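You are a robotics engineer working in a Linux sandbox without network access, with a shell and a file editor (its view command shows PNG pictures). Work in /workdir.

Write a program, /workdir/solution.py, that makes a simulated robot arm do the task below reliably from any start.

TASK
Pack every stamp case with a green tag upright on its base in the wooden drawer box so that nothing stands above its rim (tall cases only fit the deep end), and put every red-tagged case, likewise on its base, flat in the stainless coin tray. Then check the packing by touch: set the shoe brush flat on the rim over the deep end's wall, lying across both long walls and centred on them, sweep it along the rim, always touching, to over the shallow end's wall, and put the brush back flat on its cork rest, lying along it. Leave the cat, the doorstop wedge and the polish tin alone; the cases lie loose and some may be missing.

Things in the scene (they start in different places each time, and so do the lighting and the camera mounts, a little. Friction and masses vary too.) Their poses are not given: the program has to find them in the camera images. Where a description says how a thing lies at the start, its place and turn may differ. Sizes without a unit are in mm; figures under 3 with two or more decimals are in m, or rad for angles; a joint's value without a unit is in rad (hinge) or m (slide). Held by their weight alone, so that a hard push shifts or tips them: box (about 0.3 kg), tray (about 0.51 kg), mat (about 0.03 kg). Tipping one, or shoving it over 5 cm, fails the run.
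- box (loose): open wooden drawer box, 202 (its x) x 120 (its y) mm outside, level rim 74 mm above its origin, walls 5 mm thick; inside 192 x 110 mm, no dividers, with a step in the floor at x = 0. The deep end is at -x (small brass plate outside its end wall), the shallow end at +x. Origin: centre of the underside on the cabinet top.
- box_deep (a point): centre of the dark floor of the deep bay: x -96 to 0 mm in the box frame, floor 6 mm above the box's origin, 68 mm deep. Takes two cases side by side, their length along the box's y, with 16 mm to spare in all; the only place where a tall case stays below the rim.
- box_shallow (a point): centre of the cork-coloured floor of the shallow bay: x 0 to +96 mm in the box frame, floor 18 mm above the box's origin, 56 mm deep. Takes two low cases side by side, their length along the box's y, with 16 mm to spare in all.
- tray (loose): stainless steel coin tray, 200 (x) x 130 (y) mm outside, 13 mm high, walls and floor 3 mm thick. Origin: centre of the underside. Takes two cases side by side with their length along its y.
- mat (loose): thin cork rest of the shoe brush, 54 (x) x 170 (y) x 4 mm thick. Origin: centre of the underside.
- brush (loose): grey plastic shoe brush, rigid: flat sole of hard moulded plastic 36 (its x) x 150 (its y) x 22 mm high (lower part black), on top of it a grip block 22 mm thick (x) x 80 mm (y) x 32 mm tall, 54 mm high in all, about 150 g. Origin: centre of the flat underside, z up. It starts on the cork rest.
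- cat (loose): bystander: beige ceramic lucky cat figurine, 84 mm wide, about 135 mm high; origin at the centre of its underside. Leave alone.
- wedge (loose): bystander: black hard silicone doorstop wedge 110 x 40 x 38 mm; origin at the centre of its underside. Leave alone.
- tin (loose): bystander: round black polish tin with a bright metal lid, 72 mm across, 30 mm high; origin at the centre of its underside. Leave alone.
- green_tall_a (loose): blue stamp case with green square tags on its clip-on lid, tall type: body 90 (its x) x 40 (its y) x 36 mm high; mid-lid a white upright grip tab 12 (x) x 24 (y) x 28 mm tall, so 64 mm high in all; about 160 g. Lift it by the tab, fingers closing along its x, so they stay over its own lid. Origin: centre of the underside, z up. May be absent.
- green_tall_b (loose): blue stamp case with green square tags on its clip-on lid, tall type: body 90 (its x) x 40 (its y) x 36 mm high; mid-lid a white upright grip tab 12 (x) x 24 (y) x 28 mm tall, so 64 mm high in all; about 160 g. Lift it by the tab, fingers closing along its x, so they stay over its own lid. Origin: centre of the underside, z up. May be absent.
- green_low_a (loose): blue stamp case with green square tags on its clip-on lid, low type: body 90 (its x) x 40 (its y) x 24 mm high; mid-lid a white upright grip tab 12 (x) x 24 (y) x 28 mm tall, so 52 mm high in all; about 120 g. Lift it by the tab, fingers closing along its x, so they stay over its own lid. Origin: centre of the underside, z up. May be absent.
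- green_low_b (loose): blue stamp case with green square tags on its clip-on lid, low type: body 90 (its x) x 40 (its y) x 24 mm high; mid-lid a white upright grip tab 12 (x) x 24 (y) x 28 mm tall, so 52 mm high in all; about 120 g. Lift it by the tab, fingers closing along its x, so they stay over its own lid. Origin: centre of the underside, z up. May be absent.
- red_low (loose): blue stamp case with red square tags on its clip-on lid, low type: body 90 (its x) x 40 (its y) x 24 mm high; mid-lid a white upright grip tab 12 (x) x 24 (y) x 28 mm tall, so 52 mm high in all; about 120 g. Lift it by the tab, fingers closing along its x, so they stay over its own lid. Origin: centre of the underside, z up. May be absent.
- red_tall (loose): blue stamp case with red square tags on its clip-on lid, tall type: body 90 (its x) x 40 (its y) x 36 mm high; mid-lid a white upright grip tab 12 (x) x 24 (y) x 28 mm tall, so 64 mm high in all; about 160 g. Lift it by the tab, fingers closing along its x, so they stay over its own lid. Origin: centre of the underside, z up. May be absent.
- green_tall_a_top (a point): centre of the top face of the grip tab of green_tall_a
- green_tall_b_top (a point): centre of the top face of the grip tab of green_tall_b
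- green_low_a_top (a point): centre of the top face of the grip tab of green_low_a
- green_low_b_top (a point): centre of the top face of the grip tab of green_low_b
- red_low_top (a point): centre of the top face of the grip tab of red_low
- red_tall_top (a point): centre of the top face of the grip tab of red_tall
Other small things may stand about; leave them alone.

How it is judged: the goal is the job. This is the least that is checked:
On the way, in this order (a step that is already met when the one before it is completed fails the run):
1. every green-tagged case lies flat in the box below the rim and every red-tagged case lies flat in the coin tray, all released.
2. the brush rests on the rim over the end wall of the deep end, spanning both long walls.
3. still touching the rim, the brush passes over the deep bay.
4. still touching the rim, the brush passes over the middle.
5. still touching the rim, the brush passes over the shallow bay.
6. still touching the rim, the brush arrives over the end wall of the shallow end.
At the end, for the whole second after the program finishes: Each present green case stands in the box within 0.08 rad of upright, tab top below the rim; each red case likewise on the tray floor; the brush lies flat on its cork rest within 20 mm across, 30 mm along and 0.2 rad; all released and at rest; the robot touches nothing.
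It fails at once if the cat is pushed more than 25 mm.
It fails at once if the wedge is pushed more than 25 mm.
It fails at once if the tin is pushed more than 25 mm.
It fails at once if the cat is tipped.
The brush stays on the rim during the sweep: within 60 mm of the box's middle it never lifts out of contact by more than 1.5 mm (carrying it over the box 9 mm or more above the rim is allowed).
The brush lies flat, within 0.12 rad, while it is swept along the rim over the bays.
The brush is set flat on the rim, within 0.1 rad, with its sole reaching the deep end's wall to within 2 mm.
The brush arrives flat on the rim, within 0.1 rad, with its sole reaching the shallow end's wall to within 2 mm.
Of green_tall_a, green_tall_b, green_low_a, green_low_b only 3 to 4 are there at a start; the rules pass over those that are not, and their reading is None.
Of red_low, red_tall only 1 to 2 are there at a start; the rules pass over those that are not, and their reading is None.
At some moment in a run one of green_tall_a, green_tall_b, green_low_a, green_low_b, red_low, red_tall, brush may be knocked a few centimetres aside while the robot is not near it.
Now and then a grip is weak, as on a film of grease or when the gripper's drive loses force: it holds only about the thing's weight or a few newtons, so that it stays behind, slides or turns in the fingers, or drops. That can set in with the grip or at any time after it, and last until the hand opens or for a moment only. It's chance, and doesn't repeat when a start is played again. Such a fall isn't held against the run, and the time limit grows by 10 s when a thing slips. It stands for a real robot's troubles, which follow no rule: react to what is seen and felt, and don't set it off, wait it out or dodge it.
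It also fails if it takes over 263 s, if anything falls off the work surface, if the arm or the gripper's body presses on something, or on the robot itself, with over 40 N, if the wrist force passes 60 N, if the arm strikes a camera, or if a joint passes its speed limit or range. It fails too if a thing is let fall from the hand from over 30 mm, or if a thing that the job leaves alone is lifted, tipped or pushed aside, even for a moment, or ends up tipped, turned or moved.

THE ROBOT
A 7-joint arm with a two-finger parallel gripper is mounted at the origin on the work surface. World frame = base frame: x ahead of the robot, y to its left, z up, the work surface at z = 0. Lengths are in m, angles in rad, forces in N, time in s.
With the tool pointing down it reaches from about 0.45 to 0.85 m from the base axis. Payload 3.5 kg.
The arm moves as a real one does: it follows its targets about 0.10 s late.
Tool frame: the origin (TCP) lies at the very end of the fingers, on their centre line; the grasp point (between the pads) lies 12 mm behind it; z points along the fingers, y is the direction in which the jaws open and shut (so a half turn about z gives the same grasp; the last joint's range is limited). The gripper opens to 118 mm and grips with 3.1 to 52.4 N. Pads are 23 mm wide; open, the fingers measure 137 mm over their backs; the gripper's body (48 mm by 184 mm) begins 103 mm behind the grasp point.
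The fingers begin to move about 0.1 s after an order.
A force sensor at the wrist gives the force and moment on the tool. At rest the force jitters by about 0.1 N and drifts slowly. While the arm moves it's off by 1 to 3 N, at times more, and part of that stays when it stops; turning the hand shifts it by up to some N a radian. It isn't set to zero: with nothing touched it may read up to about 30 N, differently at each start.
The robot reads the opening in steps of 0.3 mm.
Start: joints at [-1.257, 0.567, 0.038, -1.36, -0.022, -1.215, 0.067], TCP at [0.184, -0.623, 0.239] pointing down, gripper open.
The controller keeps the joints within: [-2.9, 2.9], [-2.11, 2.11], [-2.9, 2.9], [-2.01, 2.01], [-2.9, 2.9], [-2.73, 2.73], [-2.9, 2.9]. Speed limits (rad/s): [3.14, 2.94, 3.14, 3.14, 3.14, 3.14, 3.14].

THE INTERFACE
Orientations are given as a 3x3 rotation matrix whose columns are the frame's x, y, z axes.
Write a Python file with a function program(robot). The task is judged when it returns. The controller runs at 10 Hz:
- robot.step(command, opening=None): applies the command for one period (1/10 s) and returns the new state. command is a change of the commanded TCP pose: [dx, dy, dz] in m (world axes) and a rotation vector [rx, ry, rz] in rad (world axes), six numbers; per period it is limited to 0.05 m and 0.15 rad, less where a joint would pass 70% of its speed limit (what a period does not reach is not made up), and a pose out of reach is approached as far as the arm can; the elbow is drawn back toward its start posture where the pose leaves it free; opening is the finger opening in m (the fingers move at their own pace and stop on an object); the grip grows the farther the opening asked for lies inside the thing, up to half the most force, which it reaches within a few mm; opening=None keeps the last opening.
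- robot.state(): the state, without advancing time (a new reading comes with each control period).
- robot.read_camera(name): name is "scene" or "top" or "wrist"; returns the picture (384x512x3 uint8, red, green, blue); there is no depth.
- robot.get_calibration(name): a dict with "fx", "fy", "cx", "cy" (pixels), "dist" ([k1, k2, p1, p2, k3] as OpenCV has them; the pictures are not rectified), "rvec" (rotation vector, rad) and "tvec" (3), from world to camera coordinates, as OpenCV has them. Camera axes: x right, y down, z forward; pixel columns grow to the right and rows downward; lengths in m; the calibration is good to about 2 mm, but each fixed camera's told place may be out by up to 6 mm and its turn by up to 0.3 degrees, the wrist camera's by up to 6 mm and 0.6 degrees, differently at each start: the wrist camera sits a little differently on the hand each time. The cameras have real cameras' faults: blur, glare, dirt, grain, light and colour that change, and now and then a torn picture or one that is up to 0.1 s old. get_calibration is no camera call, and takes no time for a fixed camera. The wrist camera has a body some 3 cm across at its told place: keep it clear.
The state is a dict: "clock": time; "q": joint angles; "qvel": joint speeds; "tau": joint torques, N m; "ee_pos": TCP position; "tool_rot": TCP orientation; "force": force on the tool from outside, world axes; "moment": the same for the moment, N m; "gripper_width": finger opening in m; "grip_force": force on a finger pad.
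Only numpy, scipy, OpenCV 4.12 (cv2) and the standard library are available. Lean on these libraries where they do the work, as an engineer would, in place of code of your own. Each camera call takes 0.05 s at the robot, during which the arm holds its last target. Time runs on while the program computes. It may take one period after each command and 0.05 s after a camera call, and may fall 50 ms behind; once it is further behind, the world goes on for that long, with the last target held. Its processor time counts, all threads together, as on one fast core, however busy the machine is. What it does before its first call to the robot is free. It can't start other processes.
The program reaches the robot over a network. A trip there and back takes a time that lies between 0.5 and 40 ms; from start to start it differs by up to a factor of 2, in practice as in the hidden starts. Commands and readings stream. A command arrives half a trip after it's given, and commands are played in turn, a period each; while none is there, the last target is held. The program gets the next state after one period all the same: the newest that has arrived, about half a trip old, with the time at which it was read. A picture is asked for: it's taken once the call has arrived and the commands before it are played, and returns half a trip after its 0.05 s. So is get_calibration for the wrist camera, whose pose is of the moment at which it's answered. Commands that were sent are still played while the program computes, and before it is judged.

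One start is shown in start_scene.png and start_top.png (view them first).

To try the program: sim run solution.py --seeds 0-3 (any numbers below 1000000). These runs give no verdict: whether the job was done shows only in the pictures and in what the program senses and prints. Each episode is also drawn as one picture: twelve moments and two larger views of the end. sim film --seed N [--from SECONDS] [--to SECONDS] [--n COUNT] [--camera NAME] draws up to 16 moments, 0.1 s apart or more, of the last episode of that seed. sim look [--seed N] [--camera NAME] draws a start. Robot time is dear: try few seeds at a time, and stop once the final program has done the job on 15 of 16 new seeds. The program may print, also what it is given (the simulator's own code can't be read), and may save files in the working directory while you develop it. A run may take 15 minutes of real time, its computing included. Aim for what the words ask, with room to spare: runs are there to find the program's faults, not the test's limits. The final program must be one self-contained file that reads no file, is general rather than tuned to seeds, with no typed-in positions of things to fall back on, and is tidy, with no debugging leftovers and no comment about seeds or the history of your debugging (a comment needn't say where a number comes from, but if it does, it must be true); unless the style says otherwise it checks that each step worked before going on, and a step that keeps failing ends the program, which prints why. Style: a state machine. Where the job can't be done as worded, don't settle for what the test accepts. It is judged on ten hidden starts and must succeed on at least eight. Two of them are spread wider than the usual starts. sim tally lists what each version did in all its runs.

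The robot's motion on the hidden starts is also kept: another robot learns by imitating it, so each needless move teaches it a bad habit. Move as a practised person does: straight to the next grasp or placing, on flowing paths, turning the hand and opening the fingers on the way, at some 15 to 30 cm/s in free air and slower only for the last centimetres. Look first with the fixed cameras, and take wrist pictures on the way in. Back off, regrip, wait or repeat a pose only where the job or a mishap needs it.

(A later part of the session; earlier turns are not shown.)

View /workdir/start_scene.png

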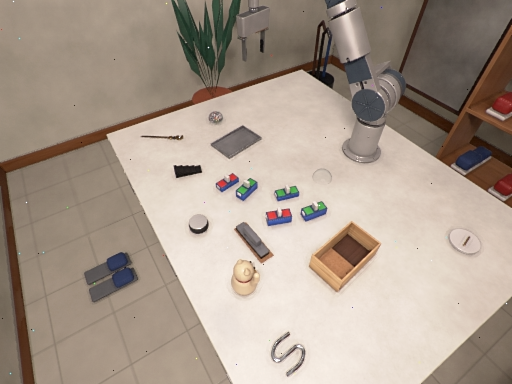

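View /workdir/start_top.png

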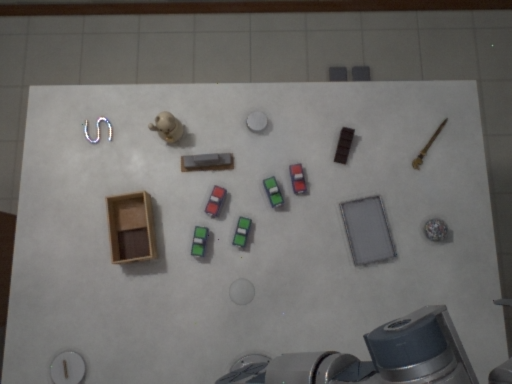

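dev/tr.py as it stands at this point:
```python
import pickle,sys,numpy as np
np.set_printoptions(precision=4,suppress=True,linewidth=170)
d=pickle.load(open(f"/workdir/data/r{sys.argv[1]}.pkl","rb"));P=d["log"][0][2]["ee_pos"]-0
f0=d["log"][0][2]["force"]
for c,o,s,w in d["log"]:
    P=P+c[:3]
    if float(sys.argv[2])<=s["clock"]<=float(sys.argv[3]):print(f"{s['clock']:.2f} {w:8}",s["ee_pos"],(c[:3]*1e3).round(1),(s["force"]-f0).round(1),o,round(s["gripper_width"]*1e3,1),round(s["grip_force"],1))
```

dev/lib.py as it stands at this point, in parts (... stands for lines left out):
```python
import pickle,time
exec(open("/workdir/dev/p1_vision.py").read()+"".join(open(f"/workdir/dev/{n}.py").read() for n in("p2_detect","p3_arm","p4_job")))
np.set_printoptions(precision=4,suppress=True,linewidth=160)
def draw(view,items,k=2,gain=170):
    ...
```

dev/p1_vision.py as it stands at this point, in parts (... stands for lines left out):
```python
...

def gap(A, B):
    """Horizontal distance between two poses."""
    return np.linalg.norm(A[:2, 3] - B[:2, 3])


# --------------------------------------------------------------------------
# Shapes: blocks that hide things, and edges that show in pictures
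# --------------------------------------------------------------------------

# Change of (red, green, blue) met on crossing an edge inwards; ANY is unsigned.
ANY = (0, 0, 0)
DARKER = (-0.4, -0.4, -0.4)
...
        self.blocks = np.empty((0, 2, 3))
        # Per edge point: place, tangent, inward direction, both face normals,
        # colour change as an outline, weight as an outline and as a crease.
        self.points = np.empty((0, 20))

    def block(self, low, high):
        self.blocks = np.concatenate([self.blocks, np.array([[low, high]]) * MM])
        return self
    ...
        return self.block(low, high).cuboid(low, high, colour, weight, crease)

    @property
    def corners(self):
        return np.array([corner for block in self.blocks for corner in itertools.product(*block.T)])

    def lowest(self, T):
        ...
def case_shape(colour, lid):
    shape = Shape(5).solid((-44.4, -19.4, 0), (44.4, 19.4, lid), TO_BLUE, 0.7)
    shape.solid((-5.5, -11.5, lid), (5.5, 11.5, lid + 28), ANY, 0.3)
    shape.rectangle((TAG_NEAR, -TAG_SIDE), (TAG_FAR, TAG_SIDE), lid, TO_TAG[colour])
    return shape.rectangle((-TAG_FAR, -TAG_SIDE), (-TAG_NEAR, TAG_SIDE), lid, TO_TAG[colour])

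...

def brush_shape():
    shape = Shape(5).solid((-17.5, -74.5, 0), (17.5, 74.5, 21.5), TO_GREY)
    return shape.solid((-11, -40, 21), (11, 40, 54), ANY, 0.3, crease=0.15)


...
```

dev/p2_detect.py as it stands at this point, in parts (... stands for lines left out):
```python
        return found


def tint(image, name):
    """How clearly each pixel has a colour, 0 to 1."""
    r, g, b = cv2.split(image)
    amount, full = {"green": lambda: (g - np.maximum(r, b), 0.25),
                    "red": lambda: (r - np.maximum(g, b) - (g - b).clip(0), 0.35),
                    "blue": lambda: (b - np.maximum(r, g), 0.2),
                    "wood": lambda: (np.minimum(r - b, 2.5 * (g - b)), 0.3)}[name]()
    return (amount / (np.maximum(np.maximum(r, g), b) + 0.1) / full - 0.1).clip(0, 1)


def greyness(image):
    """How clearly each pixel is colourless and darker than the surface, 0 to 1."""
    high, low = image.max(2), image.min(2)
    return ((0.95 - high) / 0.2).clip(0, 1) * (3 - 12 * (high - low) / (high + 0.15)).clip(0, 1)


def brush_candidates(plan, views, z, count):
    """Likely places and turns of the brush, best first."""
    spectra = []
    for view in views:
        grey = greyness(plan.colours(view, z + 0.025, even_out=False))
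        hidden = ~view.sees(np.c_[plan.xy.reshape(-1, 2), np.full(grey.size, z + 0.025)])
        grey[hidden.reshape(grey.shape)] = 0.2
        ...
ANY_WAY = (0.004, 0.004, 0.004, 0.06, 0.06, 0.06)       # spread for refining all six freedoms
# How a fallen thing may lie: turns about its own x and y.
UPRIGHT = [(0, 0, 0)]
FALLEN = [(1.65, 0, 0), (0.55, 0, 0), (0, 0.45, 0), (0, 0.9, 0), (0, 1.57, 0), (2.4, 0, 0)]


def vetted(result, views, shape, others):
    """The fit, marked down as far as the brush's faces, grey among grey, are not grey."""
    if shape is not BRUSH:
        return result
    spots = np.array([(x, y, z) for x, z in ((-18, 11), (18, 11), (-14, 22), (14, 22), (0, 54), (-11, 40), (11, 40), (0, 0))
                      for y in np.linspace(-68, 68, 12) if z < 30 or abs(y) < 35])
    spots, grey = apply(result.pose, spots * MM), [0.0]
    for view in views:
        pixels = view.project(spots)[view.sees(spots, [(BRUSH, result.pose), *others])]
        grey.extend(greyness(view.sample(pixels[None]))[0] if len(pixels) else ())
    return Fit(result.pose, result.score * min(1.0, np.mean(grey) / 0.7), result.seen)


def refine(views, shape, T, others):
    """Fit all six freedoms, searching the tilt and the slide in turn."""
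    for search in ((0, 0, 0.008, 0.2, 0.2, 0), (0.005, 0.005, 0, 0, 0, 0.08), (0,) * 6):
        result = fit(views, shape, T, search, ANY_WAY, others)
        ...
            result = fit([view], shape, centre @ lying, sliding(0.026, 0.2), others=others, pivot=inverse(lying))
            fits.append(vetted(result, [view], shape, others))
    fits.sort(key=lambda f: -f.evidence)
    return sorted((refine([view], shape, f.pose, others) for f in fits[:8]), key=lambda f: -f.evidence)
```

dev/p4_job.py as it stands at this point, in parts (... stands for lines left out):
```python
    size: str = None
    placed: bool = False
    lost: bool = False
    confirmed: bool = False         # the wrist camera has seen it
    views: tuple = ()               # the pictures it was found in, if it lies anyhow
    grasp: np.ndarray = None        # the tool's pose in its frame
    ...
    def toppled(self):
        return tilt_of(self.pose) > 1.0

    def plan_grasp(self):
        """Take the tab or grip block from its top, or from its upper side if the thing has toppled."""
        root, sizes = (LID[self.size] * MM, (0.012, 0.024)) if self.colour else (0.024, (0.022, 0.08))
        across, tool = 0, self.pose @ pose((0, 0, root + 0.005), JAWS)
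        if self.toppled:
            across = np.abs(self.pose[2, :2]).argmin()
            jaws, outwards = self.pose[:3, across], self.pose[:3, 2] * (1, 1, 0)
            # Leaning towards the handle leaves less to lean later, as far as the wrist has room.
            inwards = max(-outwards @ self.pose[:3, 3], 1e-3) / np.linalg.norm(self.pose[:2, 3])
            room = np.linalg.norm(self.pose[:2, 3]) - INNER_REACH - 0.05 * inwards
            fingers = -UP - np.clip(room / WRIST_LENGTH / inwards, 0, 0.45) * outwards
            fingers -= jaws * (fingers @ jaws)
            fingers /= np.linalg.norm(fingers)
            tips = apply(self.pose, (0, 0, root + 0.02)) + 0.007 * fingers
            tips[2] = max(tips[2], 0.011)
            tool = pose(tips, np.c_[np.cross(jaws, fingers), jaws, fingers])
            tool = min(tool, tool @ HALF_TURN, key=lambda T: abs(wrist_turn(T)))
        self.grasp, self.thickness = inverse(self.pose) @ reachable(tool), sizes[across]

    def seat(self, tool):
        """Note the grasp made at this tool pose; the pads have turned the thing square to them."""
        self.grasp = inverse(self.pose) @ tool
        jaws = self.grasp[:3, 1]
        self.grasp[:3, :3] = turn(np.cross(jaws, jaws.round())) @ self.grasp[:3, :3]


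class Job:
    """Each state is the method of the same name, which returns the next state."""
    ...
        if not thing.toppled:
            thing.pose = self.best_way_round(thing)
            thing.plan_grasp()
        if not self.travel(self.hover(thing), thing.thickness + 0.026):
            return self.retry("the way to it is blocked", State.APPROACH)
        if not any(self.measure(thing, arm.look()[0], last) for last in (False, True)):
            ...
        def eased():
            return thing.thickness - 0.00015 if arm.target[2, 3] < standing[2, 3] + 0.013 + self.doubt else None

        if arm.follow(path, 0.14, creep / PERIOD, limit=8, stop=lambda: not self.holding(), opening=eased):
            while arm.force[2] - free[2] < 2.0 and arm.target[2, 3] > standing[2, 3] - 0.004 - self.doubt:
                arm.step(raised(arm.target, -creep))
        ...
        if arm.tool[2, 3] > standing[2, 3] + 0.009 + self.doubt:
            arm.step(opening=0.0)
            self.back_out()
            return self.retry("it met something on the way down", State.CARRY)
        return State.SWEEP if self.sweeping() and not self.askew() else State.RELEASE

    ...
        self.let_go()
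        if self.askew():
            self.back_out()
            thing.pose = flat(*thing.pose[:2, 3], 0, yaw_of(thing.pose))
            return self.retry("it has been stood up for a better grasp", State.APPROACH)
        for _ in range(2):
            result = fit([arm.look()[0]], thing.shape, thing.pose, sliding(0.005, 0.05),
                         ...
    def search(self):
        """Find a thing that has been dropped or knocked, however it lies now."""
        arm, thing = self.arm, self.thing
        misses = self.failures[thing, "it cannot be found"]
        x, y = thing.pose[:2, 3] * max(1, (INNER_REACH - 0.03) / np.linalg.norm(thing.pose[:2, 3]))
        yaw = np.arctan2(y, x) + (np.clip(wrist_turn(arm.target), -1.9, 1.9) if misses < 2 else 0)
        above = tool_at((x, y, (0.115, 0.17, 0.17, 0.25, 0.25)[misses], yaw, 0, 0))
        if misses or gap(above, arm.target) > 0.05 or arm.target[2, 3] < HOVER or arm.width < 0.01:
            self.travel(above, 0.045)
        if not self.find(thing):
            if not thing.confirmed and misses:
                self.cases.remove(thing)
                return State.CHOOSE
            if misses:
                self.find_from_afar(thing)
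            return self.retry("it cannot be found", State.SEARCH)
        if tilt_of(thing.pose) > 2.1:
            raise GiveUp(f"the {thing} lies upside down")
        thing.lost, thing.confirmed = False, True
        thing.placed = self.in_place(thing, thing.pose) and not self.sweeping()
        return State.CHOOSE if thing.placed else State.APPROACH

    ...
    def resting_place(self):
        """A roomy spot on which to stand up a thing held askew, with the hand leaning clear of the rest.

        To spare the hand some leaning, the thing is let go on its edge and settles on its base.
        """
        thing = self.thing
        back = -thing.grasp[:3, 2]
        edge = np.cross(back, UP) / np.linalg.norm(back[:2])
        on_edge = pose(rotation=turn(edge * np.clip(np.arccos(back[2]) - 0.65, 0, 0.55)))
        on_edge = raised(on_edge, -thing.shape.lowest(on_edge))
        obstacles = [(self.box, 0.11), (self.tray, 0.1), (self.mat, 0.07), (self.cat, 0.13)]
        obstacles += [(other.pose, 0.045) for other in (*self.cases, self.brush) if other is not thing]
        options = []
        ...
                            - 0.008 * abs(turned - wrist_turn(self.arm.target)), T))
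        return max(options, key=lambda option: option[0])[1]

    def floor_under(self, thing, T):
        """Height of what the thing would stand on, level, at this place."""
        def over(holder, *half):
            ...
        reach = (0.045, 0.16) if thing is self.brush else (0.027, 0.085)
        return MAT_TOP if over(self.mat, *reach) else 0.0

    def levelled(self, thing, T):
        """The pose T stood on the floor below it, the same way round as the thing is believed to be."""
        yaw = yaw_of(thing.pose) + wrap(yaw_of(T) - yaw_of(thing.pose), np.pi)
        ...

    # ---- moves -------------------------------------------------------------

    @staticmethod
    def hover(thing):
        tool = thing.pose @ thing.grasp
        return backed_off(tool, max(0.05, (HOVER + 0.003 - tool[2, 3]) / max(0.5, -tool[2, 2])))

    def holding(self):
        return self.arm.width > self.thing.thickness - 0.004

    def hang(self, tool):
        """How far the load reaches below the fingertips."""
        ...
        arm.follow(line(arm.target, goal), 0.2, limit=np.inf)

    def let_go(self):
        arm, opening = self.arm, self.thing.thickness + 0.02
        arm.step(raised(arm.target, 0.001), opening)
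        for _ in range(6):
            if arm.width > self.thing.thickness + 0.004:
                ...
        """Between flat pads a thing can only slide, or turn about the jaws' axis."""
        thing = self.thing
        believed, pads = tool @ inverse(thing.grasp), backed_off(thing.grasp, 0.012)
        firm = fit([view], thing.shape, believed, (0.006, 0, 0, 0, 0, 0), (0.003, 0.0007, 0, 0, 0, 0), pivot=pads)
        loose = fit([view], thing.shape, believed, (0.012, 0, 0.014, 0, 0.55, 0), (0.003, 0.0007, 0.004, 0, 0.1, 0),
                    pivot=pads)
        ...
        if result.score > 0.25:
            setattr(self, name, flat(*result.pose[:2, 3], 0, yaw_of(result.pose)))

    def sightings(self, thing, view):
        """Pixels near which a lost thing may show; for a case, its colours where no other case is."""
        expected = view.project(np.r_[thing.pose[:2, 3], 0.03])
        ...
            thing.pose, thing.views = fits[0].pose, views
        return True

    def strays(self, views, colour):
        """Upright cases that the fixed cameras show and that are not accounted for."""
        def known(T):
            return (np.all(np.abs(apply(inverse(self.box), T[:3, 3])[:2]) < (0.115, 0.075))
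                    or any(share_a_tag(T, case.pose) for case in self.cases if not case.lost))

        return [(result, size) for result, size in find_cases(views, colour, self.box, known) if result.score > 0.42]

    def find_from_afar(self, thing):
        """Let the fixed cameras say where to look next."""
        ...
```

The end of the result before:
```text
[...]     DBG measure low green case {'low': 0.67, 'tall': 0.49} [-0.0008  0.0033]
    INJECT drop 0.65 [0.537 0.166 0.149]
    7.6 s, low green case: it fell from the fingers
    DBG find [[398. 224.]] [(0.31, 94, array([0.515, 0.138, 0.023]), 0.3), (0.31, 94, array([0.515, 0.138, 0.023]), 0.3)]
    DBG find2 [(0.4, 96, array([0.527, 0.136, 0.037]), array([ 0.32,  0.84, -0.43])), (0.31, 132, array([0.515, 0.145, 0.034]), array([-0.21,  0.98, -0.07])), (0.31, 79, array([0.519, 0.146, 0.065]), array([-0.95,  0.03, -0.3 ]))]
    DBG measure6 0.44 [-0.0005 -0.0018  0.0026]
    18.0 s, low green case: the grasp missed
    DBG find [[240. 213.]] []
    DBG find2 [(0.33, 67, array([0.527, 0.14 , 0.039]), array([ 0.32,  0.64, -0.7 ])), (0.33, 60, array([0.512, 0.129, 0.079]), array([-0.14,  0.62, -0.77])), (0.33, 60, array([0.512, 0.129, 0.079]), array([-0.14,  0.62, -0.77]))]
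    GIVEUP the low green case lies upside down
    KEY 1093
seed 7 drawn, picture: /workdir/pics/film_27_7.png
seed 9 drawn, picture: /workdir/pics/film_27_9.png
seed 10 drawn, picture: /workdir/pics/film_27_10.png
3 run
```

```bash
cd /workdir/dev; cat > t8.py <<'E'
from lib import *
o=[]
for a in sys.argv[1:]:
    key,t0,t1=a.split(":");d=load(key)
    for i,p in enumerate(d["pics"]):
        if p[0]=="wrist" and float(t0)<=p[2]["clock"]<=float(t1):
            sn=[x for x in d["snaps"] if x[1]>i];j=job_at(d,sn[0][1] if sn and sn[0][1]<len(d["pics"]) else i)
            if sn: th=[Thing(**t) for t in sn[0][3]["things"]];k=[x for x in d["snaps"] if x[1]<=i][-1][3]["i"];it=[(th[k].shape,th[k].pose)]
            else: it=[]
            im=draw(wview(d,i),it,2)[100:700,212:852];cv2.putText(im,f"{key} {p[2]['clock']:.1f} {p[3]}",(5,20),0,.7,(0,0,255),2);o.append(im)
sheet(o,3)
E
python3 t8.py 4477:26:46 1093:7:25 9459:49:52;python3 tr.py 4477 44.5 47
```

View /workdir/pics/w.png

```text
44.58 SET_DOWN [ 0.503  -0.3002  0.1262] [-0.1 -1.9 -7.2] [-1.8  1.3  6.3] None 11.8 26.2
44.68 SET_DOWN [ 0.5038 -0.3054  0.1199] [  0.    0.  -12.3] [-1.3  0.  -0.9] None 11.8 26.2
44.78 SET_DOWN [ 0.5064 -0.3077  0.1112] [  0.    0.  -13.4] [-1.2  8.1 24.8] None 13.4 27.5
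44.88 SET_DOWN [ 0.5076 -0.3079  0.102 ] [ 1.9 -0.7 18.7] [-2.3 15.9 68.5] None 17.1 70.2
44.98 SET_DOWN [ 0.5071 -0.3078  0.1048] [0. 0. 0.] [-0.5  0.9  7.9] 0.0 16.1 24.6
45.08 SET_DOWN [ 0.5056 -0.307   0.1071] [0.  0.  2.4] [-0.5  0.3  3.5] None 15.1 22.9
45.18 SET_DOWN [ 0.5044 -0.3062  0.1085] [0.  0.  7.2] [-0.5  0.2  2.2] None 14.4 23.4
45.28 SET_DOWN [ 0.5044 -0.3061  0.1156] [ 0.   0.  10.7] [-0.5  0.2 -2. ] None 11.8 26.0
45.38 SET_DOWN [ 0.5051 -0.3067  0.1272] [0.  0.  7.2] [-1.2  0.5 -1.1] None 11.8 26.0
45.48 SET_DOWN [ 0.506  -0.3079  0.1373] [0.  0.  2.4] [-1.1 -0.3 -0.9] None 11.8 26.0
45.58 CARRY    [ 0.5062 -0.3081  0.1416] [-1.8  0.6 -1.5] [-0.9 -0.4 -1. ] None 11.8 26.0
45.68 CARRY    [ 0.5057 -0.3076  0.1416] [-0.2  0.1 -2.9] [-0.7 -0.  -1.7] None 11.8 26.0
45.78 CARRY    [ 0.5057 -0.3077  0.1416] [0. 0. 0.] [-0.8  0.2 -1.6] None 11.8 26.0
45.97 SET_DOWN [ 0.5054 -0.3076  0.1402] [ 0.1 -0.7 -2.7] [-1.3  0.5 -1.1] None 11.8 26.0
46.07 SET_DOWN [ 0.5064 -0.3091  0.1378] [ 0.7 -4.1 -6.7] [-0.1  0.  -0.3] None 11.8 26.0
46.17 SET_DOWN [ 0.5065 -0.3117  0.131 ] [ 0.3 -1.6 -9.1] [-0.7  0.5 -0.8] None 11.8 26.0
46.27 SET_DOWN [ 0.5061 -0.3138  0.1209] [  0.    0.  -12.9] [-0.5 -0.6 -1.3] None 11.8 26.0
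46.37 SET_DOWN [ 0.5062 -0.3146  0.1091] [  0.    0.  -13.3] [-1.8  7.  26.8] None 13.1 27.3
```

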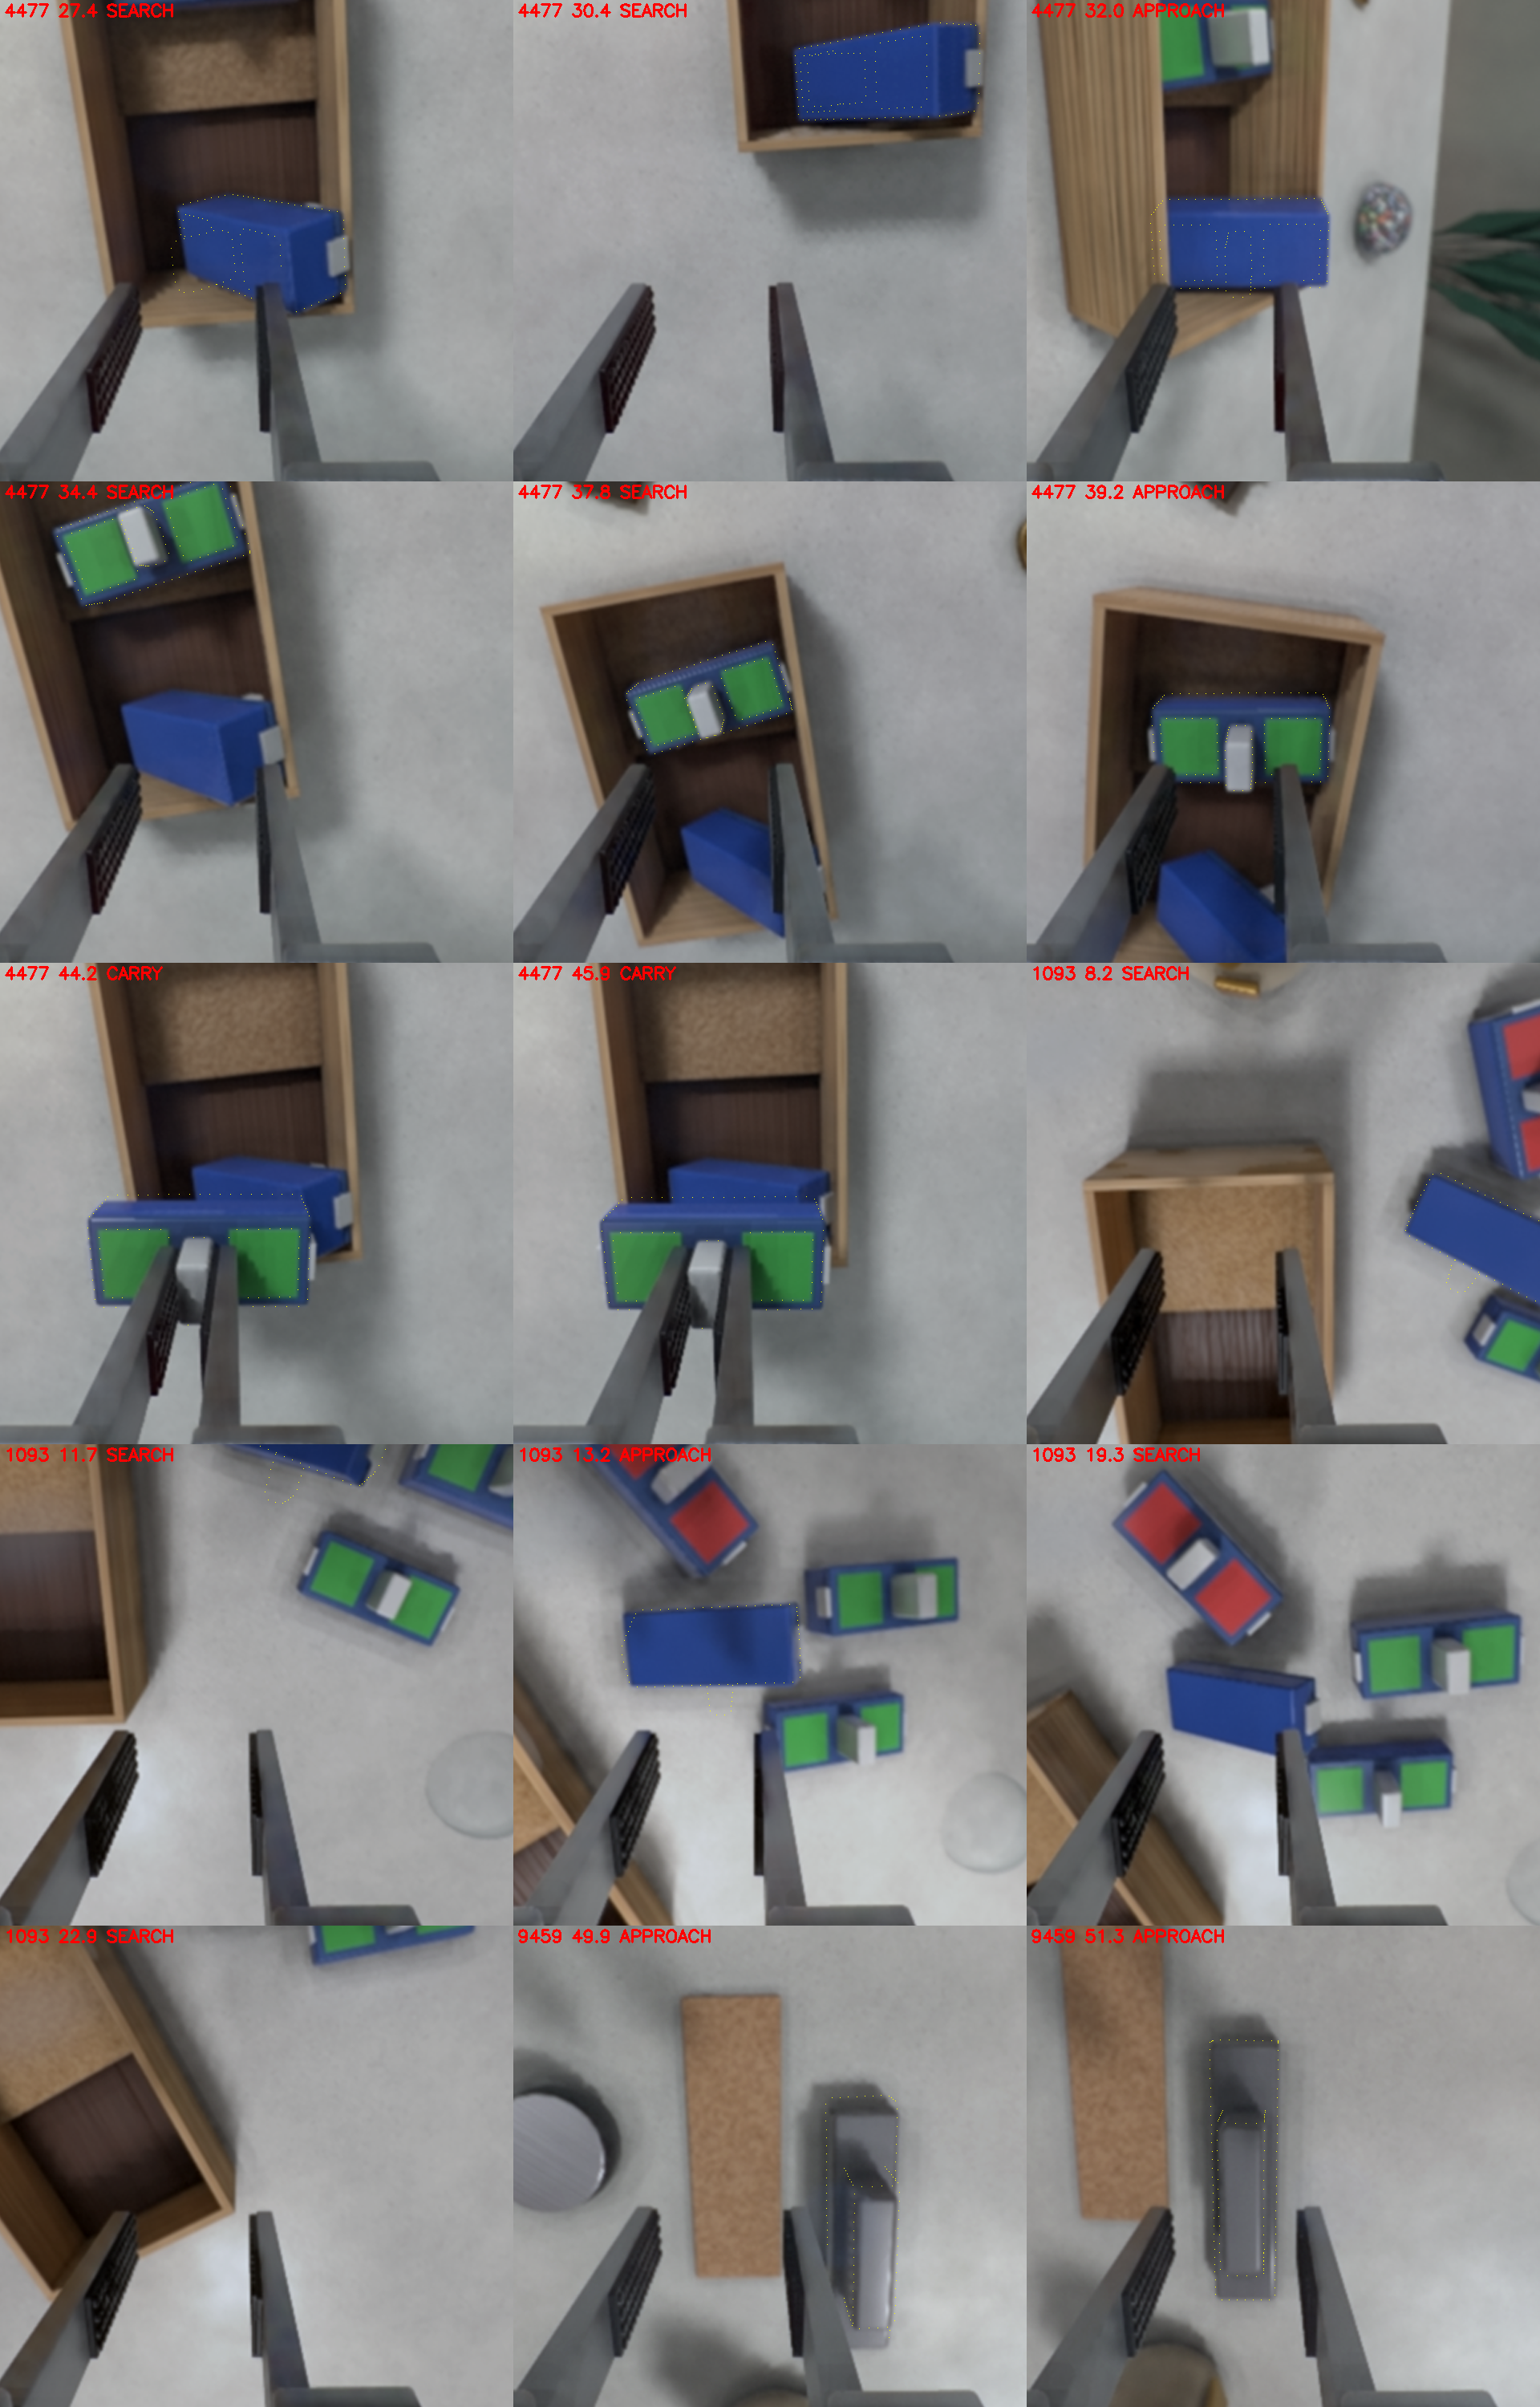

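```bash
cd /workdir/dev; python3 - <<'E'
s=open("p1_vision.py").read()
s=s.replace("        self.points = np.empty((0, 20))\n","        self.points = np.empty((0, 20))\n        self.paint = {}         # colour: spots on the faces that have it\n")
s=s.replace('''    @property
    def corners(''','''    def painted(self, colour, xs, ys, zs):
        spots = np.array(list(itertools.product(xs, ys, zs))) * MM
        self.paint[colour] = np.vstack([self.paint.get(colour, np.empty((0, 3))), spots])
        return self

    @property
    def corners(''')
s=s.replace('''    shape.rectangle((TAG_NEAR,''','''    shape.painted(colour, (-34, -20, 20, 34), (-9, 9), [lid])
    shape.painted("blue", (-36, -12, 12, 36), (-20, 20), (6, lid - 6)).painted("blue", (-36, -12, 12, 36), (-12, 12), [0])
    shape.rectangle((TAG_NEAR,''')
s=s.replace('''    return shape.solid((-11, -40, 21)''','''    along = np.linspace(-68, 68, 12)
    shape.painted("grey", (-18, 18), along, [11]).painted("grey", (-14, 14), along, (0, 22))
    shape.painted("grey", (-11, 11), along[3:9], [40]).painted("grey", [0], along[3:9], [54])
    return shape.solid((-11, -40, 21)''')
open("p1_vision.py","w").write(s)

s=open("p2_detect.py").read()
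a=s.index("def tint(");b=s.index("def brush_candidates(")
s=s[:a]+'''def tint(image, name):
    """How clearly each pixel has a colour, 0 to 1. Grey means darker than the surface, too."""
    r, g, b = cv2.split(image)
    high = np.maximum(np.maximum(r, g), b)
    if name == "grey":
        chroma = (high - np.minimum(np.minimum(r, g), b)) / (high + 0.15)
        return ((0.95 - high) / 0.2).clip(0, 1) * (3 - 12 * chroma).clip(0, 1)
    if name == "green":
        excess = (g - np.maximum(r, b)) / 0.25
    elif name == "red":
        excess = (r - np.maximum(g, b) - (g - b).clip(0)) / 0.35
    elif name == "blue":
        excess = (b - np.maximum(r, g)) / 0.2
    else:
        excess = np.minimum(r - b, 2.5 * (g - b)) / 0.3     # wood and cork
    return (excess / (high + 0.1) - 0.1).clip(0, 1)


'''+s[b:]
s=s.replace("greyness(plan.colours(view, z + 0.025, even_out=False))",'tint(plan.colours(view, z + 0.025, even_out=False), "grey")')
a=s.index("def vetted(");b=s.index("def refine(")
s=s[:a]+'''def vetted(result, views, shape, others):
    """The fit, marked down as far as the shape's faces do not show their colours."""
    credit = 1.0
    for colour, spots in shape.paint.items():
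        spots, shown = apply(result.pose, spots), []
        for view in views:
            pixels = view.project(spots)[view.sees(spots, [(shape, result.pose), *others])]
            if len(pixels):
                shown.extend(tint(view.sample(pixels[None]), colour)[0])
        if len(shown) > 2:
            credit = min(credit, np.mean(shown) / (0.7 if colour == "grey" else 0.45))
    return Fit(result.pose, result.score * credit, result.seen)


'''+s[b:]
s=s.replace("FALLEN = [(1.65, 0, 0), (0.55, 0, 0), (0, 0.45, 0), (0, 0.9, 0), (0, 1.57, 0), (2.4, 0, 0)]","FALLEN = [(x, 0, 0) for x in (0.55, 1.65, 2.4, 3.1)] + [(0, y, 0) for y in (0.45, 0.9, 1.57, 2.1, 2.55)]")
s=s.replace("for f in fits[:8])","for f in fits[:10])")
open("p2_detect.py","w").write(s)

s=open("p4_job.py").read()
a=s.index("    def plan_grasp(");b=s.index("    def seat(")
s=s[:a]+'''    def plan_grasp(self):
        """Take the tab or grip block from its top; from its side if toppled; the body if that lies on it."""
        root, sizes = (LID[self.size] * MM, (0.012, 0.024)) if self.colour else (0.024, (0.022, 0.08))
        across, tool = 0, self.pose @ pose((0, 0, root + 0.005), JAWS)
        if self.toppled:
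            across, height = np.abs(self.pose[2, :2]).argmin(), root + 0.02
            if tilt_of(self.pose) > 2.0:
                sizes, height = (0.09, 0.04) if self.colour else (0.036, None), root / 2 - 0.004
                across = 1 if self.colour and abs(self.pose[2, 1]) < 0.5 else 0
            jaws = self.pose[:3, across]
            outwards = np.cross(jaws, UP) / np.linalg.norm(jaws[:2])
            outwards *= np.copysign(1, outwards @ self.pose[:3, 2])
            # Leaning towards the handle leaves less to lean later, as far as the wrist has room.
            radius = np.linalg.norm(self.pose[:2, 3])
            inwards = max(-outwards @ self.pose[:3, 3] / radius, 1e-3)
            lean = np.clip((radius - INNER_REACH - 0.05 * inwards) / WRIST_LENGTH / inwards, 0, 0.45)
            fingers = -UP - (0 if self.boxed else lean) * outwards
            fingers -= jaws * (fingers @ jaws)
            fingers /= np.linalg.norm(fingers)
            tips = apply(self.pose, (0, 0, height)) + 0.007 * fingers
            tips[2] = max(tips[2], 0.011 + (sizes[across] / 2 + 0.022) * abs(jaws[2]))
            tool = pose(tips, np.c_[np.cross(jaws, fingers), jaws, fingers])
            tool = min(tool, tool @ HALF_TURN, key=lambda T: abs(wrist_turn(T)))
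        self.grasp, self.thickness = inverse(self.pose) @ reachable(tool), sizes[across]

'''+s[b:]
s=s.replace("    confirmed: bool = False ","    boxed: bool = False             # it has fallen into the box\n    confirmed: bool = False ")
s=s.replace('''        if tilt_of(thing.pose) > 2.1:
            raise GiveUp(f"the {thing} lies upside down")
        thing.lost, thing.confirmed = False, True
''','''        thing.lost, thing.confirmed, thing.boxed = False, True, self.over_box(thing.pose)
''')
a=s.index("        back = -thing.grasp[:3, 2]");b=s.index("        obstacles = [(self.box, 0.11)")
s=s[:a]+'''        jaws, back = thing.grasp[:3, 1], -thing.grasp[:3, 2]
        angle = np.arccos(np.clip(back[2], -1, 1))
        tip = max(np.clip(angle - 0.65, 0, 0.55), angle - 1.05) * np.copysign(1, np.cross(back, UP) @ jaws)
        on_edge = pose(rotation=turn(jaws * tip))
        on_edge, back = raised(on_edge, -thing.shape.lowest(on_edge)), on_edge[:3, :3] @ back
'''+s[b:]
s=s.replace("        To spare the hand some leaning, the thing is let go on its edge and settles on its base.","        To spare the hand some leaning, the thing is let go on its edge and settles on its base.\n        One that was upside down comes to lie on its side, and takes a second round.")
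s=s.replace('''            thing.pose = flat(*thing.pose[:2, 3], 0, yaw_of(thing.pose))
            return self.retry("it has been stood up for a better grasp", State.APPROACH)''','''            thing.lost = True
            return self.retry("it has been put down for a better grasp", State.SEARCH)''')
a=s.index("    def floor_under(");b=s.index("    def levelled(")
s=s[:a]+'''    def over_box(self, T):
        return over(T, self.box, 0.11, 0.07)

    def floor_under(self, thing, T):
        """Height of what the thing would stand on, level, at this place."""
        if over(T, self.box, 0.105, 0.06):
            deep = apply(inverse(self.box), T[:3, 3])[0] < -0.02
            return RIM if thing is self.brush else DEEP_FLOOR if deep else SHALLOW_FLOOR
        if over(T, self.tray, 0.1, 0.065):
            return TRAY_FLOOR
        reach = (0.045, 0.16) if thing is self.brush else (0.027, 0.085)
        return MAT_TOP if over(T, self.mat, *reach) else 0.0

'''+s[b:]
s=s.replace('''            return (np.all(np.abs(apply(inverse(self.box), T[:3, 3])[:2]) < (0.115, 0.075))
                    or any(share_a_tag(T, case.pose) for case in self.cases if not case.lost))
''','''            return self.over_box(T) or any(share_a_tag(T, case.pose) for case in self.cases if not case.lost)
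''')
s=s.replace('''        return [(result, size) for result, size in find_cases(views, colour, self.box, known) if result.score > 0.42]''','''        return [(result, size) for result, size in find_cases(views, colour, self.box, known)
                if result.score > 0.42 and not known(result.pose)]''')
s=s.replace("    def over_box(self, T):\n        return over(T, self.box, 0.11, 0.07)\n\n","").replace("self.over_box(thing.pose)","over(thing.pose, self.box, 0.1, 0.06)")
s=s.replace("            return self.over_box(T) or any(share_a_tag(T, case.pose) for case in self.cases if not case.lost)\n","            return (over(T, self.box, 0.115, 0.075)\n                    or any(share_a_tag(T, case.pose) for case in self.cases if not case.lost))\n")

a=s.index("    def sightings(");b=s.index("    def strays(")
s=s[:a]+'''    def review(self, view):
        """After a fall, measure again the box and the other cases in sight. Returns the cases that were seen."""
        box = fit([view], BOX, self.box, sliding(0.025, 0.15))
        if box.score > 0.38 and box.seen > 50:
            for case in self.cases:
                if case.placed and case.colour == "green":
                    case.pose = box.pose @ inverse(self.box) @ case.pose
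            self.box = box.pose
        seen = []
        for case in self.cases:
            if case is not self.thing and not case.lost:
                others = [(BOX, self.box)]
                result = vetted(fit([view], case.shape, case.pose, sliding(0.03, 0.3), others=others),
                                [view], case.shape, others)
                if result.score > 0.45 and result.seen > 40:
                    case.pose = result.pose
                    seen.append(case)
        for case in seen:
            case.placed = case.placed and (case.colour == "red" and over(case.pose, self.tray, 0.07, 0.014)
                                           or self.in_place(case, case.pose))
        return seen

    def sightings(self, view):
        """Pixels near which the lost thing may show; for a case, its colours where no other case is."""
        thing, seen = self.thing, self.review(view)
        expected = view.project(np.r_[thing.pose[:2, 3], 0.03])
        if thing is self.brush:
            plan = Plan(thing.pose[:2, 3] - 0.22, thing.pose[:2, 3] + 0.22, 0.005)
            return [view.project(T[:3, 3] + 0.025 * UP) for T in brush_candidates(plan, [view], 0.0, 2)] + [expected]
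        mask = (np.maximum(tint(view.image, "blue"), tint(view.image, thing.colour)) > 0.6).astype(np.uint8)
        for case in seen:
            body = view.project(apply(case.pose, case.shape.corners[:8] * 1.08))
            cv2.fillConvexPoly(mask, cv2.convexHull(body.astype(np.int32)), 0)
        mask = cv2.morphologyEx(mask, cv2.MORPH_OPEN, np.ones((4, 4)))
        mask = cv2.morphologyEx(mask, cv2.MORPH_CLOSE, np.ones((15, 15)))
        _, _, stats, centres = cv2.connectedComponentsWithStats(mask)
        blobs = [centre for centre, area in zip(centres[1:], stats[1:, cv2.CC_STAT_AREA]) if area > 250]
        return sorted(blobs, key=lambda centre: np.linalg.norm(centre - expected))[:2]

    def plausible(self, fits, least):
        """The fits, best first, that are good enough, are not of another case and lie above the floor."""
        thing = self.thing
        taken = [case.pose[:3, 3] for case in self.cases if case is not thing and not case.lost]
        return sorted((f for f in fits if f.score > least and thing.shape.lowest(f.pose) > -0.008
                       and all(np.linalg.norm(f.pose[:3, 3] - place) > 0.022 for place in taken)),
                      key=lambda f: -f.evidence)

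    def stands(self, T):
        """Whether the thing, at this pose, stands level on a floor."""
        return tilt_of(T) < 0.13 and abs(T[2, 3] - self.floor_under(self.thing, T)) < 0.008

    def find(self):
        """Find the thing in the wrist camera. Unless it plainly stands upright, that takes a second picture."""
        arm, thing = self.arm, self.thing
        views = [arm.look()[0]]
        pixels = self.sightings(views[0])
        others, floor = self.surroundings(thing), self.floor_under(thing, thing.pose)
        fits = self.plausible(locate(views[0], thing.shape, pixels, UPRIGHT, [floor], others), 0.28)
        print("DBG find", np.round(pixels).tolist(), [(round(f.score, 2), round(f.seen), f.pose[:3, 3].round(3), round(tilt_of(f.pose), 2)) for f in fits[:1]]) #DEV
        if not (fits and fits[0].score > 0.48 and self.stands(fits[0].pose)):
            fits += locate(views[0], thing.shape, pixels[:2], UPRIGHT, [0.04, RIM], others)
            fits += locate(views[0], thing.shape, pixels[:1], FALLEN, [0.003, 0.035], others)
            fits = self.plausible(fits, 0.28)
            if not fits:
                return False
            twist = wrist_turn(arm.target)
            self.travel(self.lookout(fits[0].pose, 0.135, twist - np.copysign(1.6, twist)))
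            views.append(arm.look()[0])
            fits += locate(views[1], thing.shape, [views[1].project(apply(fits[0].pose, thing.shape.blocks[0].mean(0)))],
                           FALLEN, [max(0.0, thing.shape.lowest(fits[0].pose))], others)
            fits = self.plausible([refine(views, thing.shape, f.pose, others) for f in fits], 0.34)
            print("DBG find2", [(round(f.score, 2), round(f.seen), f.pose[:3, 3].round(3), f.pose[2, :3].round(2)) for f in fits[:1] + [g for g in fits if g.pose[:3, 2] @ fits[0].pose[:3, 2] < 0.9][:1]]) #DEV
            if not fits:
                return False
        thing.pose, thing.views = fits[0].pose, tuple(views)
        if self.stands(thing.pose):
            thing.pose = fit(views, thing.shape, self.levelled(thing, thing.pose), sliding(0.005, 0.03), others=others).pose
            thing.views = ()
        return True

'''+s[b:]
a=s.index("        x, y = thing.pose[:2, 3] * max(1");b=s.index("        if misses or gap(above")
s=s[:a]+'''        twist = np.clip(wrist_turn(arm.target), -1.9, 1.9) if misses < 2 else 0
        above = self.lookout(thing.pose, (0.125, 0.17, 0.17, 0.25, 0.25)[misses], twist)
'''+s[b:]
s=s.replace("if not self.find(thing):","if not self.find():").replace("arm.target[2, 3] < HOVER or arm.width < 0.01:","arm.target[2, 3] < HOVER or arm.width < 0.01 or arm.target[2, 2] > -0.98:")
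s=s.replace('''    def holding(self)''','''    @staticmethod
    def lookout(T, height, twist):
        """A tool pose straight above T, as far as that is within reach."""
        radius = np.linalg.norm(T[:2, 3])
        x, y = T[:2, 3] * np.clip(radius, INNER_REACH - 0.03, 0.8) / radius
        return tool_at((x, y, height, np.arctan2(y, x) + twist, 0, 0))

    def holding(self)''')
s=s.replace("        if arm.follow(path, 0.14, creep","        speed = 0.025 if self.failures[thing, OBSTRUCTED] else 0.14\n        if arm.follow(path, speed, creep").replace('self.retry("it met something on the way down"','self.retry(OBSTRUCTED')
s=s.replace('"it cannot be found"','MISSING').replace("TRIES = 5\n",'TRIES = 5\nMISSING, OBSTRUCTED = "it cannot be found", "it met something on the way down"\n')
s=s.replace("believed, (0.006, 0, 0, 0, 0, 0)","believed, (0.012, 0, 0, 0, 0, 0)")
s=s.replace("thing.thickness + 0.026)","min(thing.thickness + 0.026, 0.11))").replace("self.thing.thickness + 0.02\n","self.thing.thickness + 0.02\n")
open("p4_job.py","w").write(s)
s=open("p1_vision.py").read()
s=s.replace('''    return np.linalg.norm(A[:2, 3] - B[:2, 3])
''','''    return np.linalg.norm(A[:2, 3] - B[:2, 3])


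def over(T, holder, half_x, half_y):
    """Whether T lies over a rectangle round the holder's origin."""
    x, y, _ = apply(inverse(holder), T[:3, 3])
    return abs(x) < half_x and abs(y) < half_y
''')
open("p1_vision.py","w").write(s)
E
cat > t9.py <<'E'
from lib import *
o=[]
for a in sys.argv[1:]:
    key,*ts=a.split(":");d=load(key)
    I=[min((i for i,p in enumerate(d["pics"]) if p[0]=="wrist"),key=lambda i:abs(d["pics"][i][2]["clock"]-float(t))) for t in ts]
    j=job_at(d,I[0]);V=[wview(d,i) for i in I];it=iter(V);j.arm.look=lambda:(next(it),None);j.travel=lambda *a:True
    t=time.process_time();print(a,j.find(),round(time.process_time()-t,1),[c.placed for c in j.cases])
    o+=[draw(v,[(j.thing.shape,j.thing.pose)],2)[100:700,212:852] for v in V]
sheet(o,4)
E
OMP_NUM_THREADS=1 python3 t9.py 4477:27.4:32 4477:34.4:39.2 1093:8.2:13.2 1093:19.3:13.2
```

View /workdir/pics/w.png

```text
DBG find [[270.0, 206.0]] []
DBG find2 [(0.68, 76, array([ 0.505, -0.298,  0.064]), array([-0.8 , -0.01, -0.59])), (0.44, 86, array([ 0.528, -0.31 ,  0.05 ]), array([-0.98,  0.02,  0.18]))]
4477:27.4:32 True 7.4 [False, False, True, True]
DBG find [[231.0, 212.0], [203.0, 88.0]] [(0.64, 87, array([ 0.606, -0.313,  0.006]), 0.03)]
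DBG find2 [(0.6, 152, array([ 0.606, -0.315,  0.006]), array([-0.  ,  0.03,  1.  ])), (0.68, 52, array([ 0.505, -0.306,  0.062]), array([-0.76, -0.04, -0.65]))]
4477:34.4:39.2 True 8.4 [False, False, True, True]
DBG find [[398.0, 224.0]] []
DBG find2 [(0.64, 87, array([0.52 , 0.146, 0.044]), array([-0.45, -0.03, -0.89])), (0.55, 94, array([0.509, 0.149, 0.037]), array([-0.35,  0.69, -0.64]))]
1093:8.2:13.2 True 7.5 [False, False, False, False]
DBG find [[240.0, 213.0]] []
DBG find2 [(0.42, 88, array([0.523, 0.136, 0.029]), array([ 0.01,  0.92, -0.4 ])), (0.36, 90, array([0.513, 0.136, 0.084]), array([-0.84, -0.3 , -0.44]))]
1093:19.3:13.2 True 8.7 [False, False, False, False]
```

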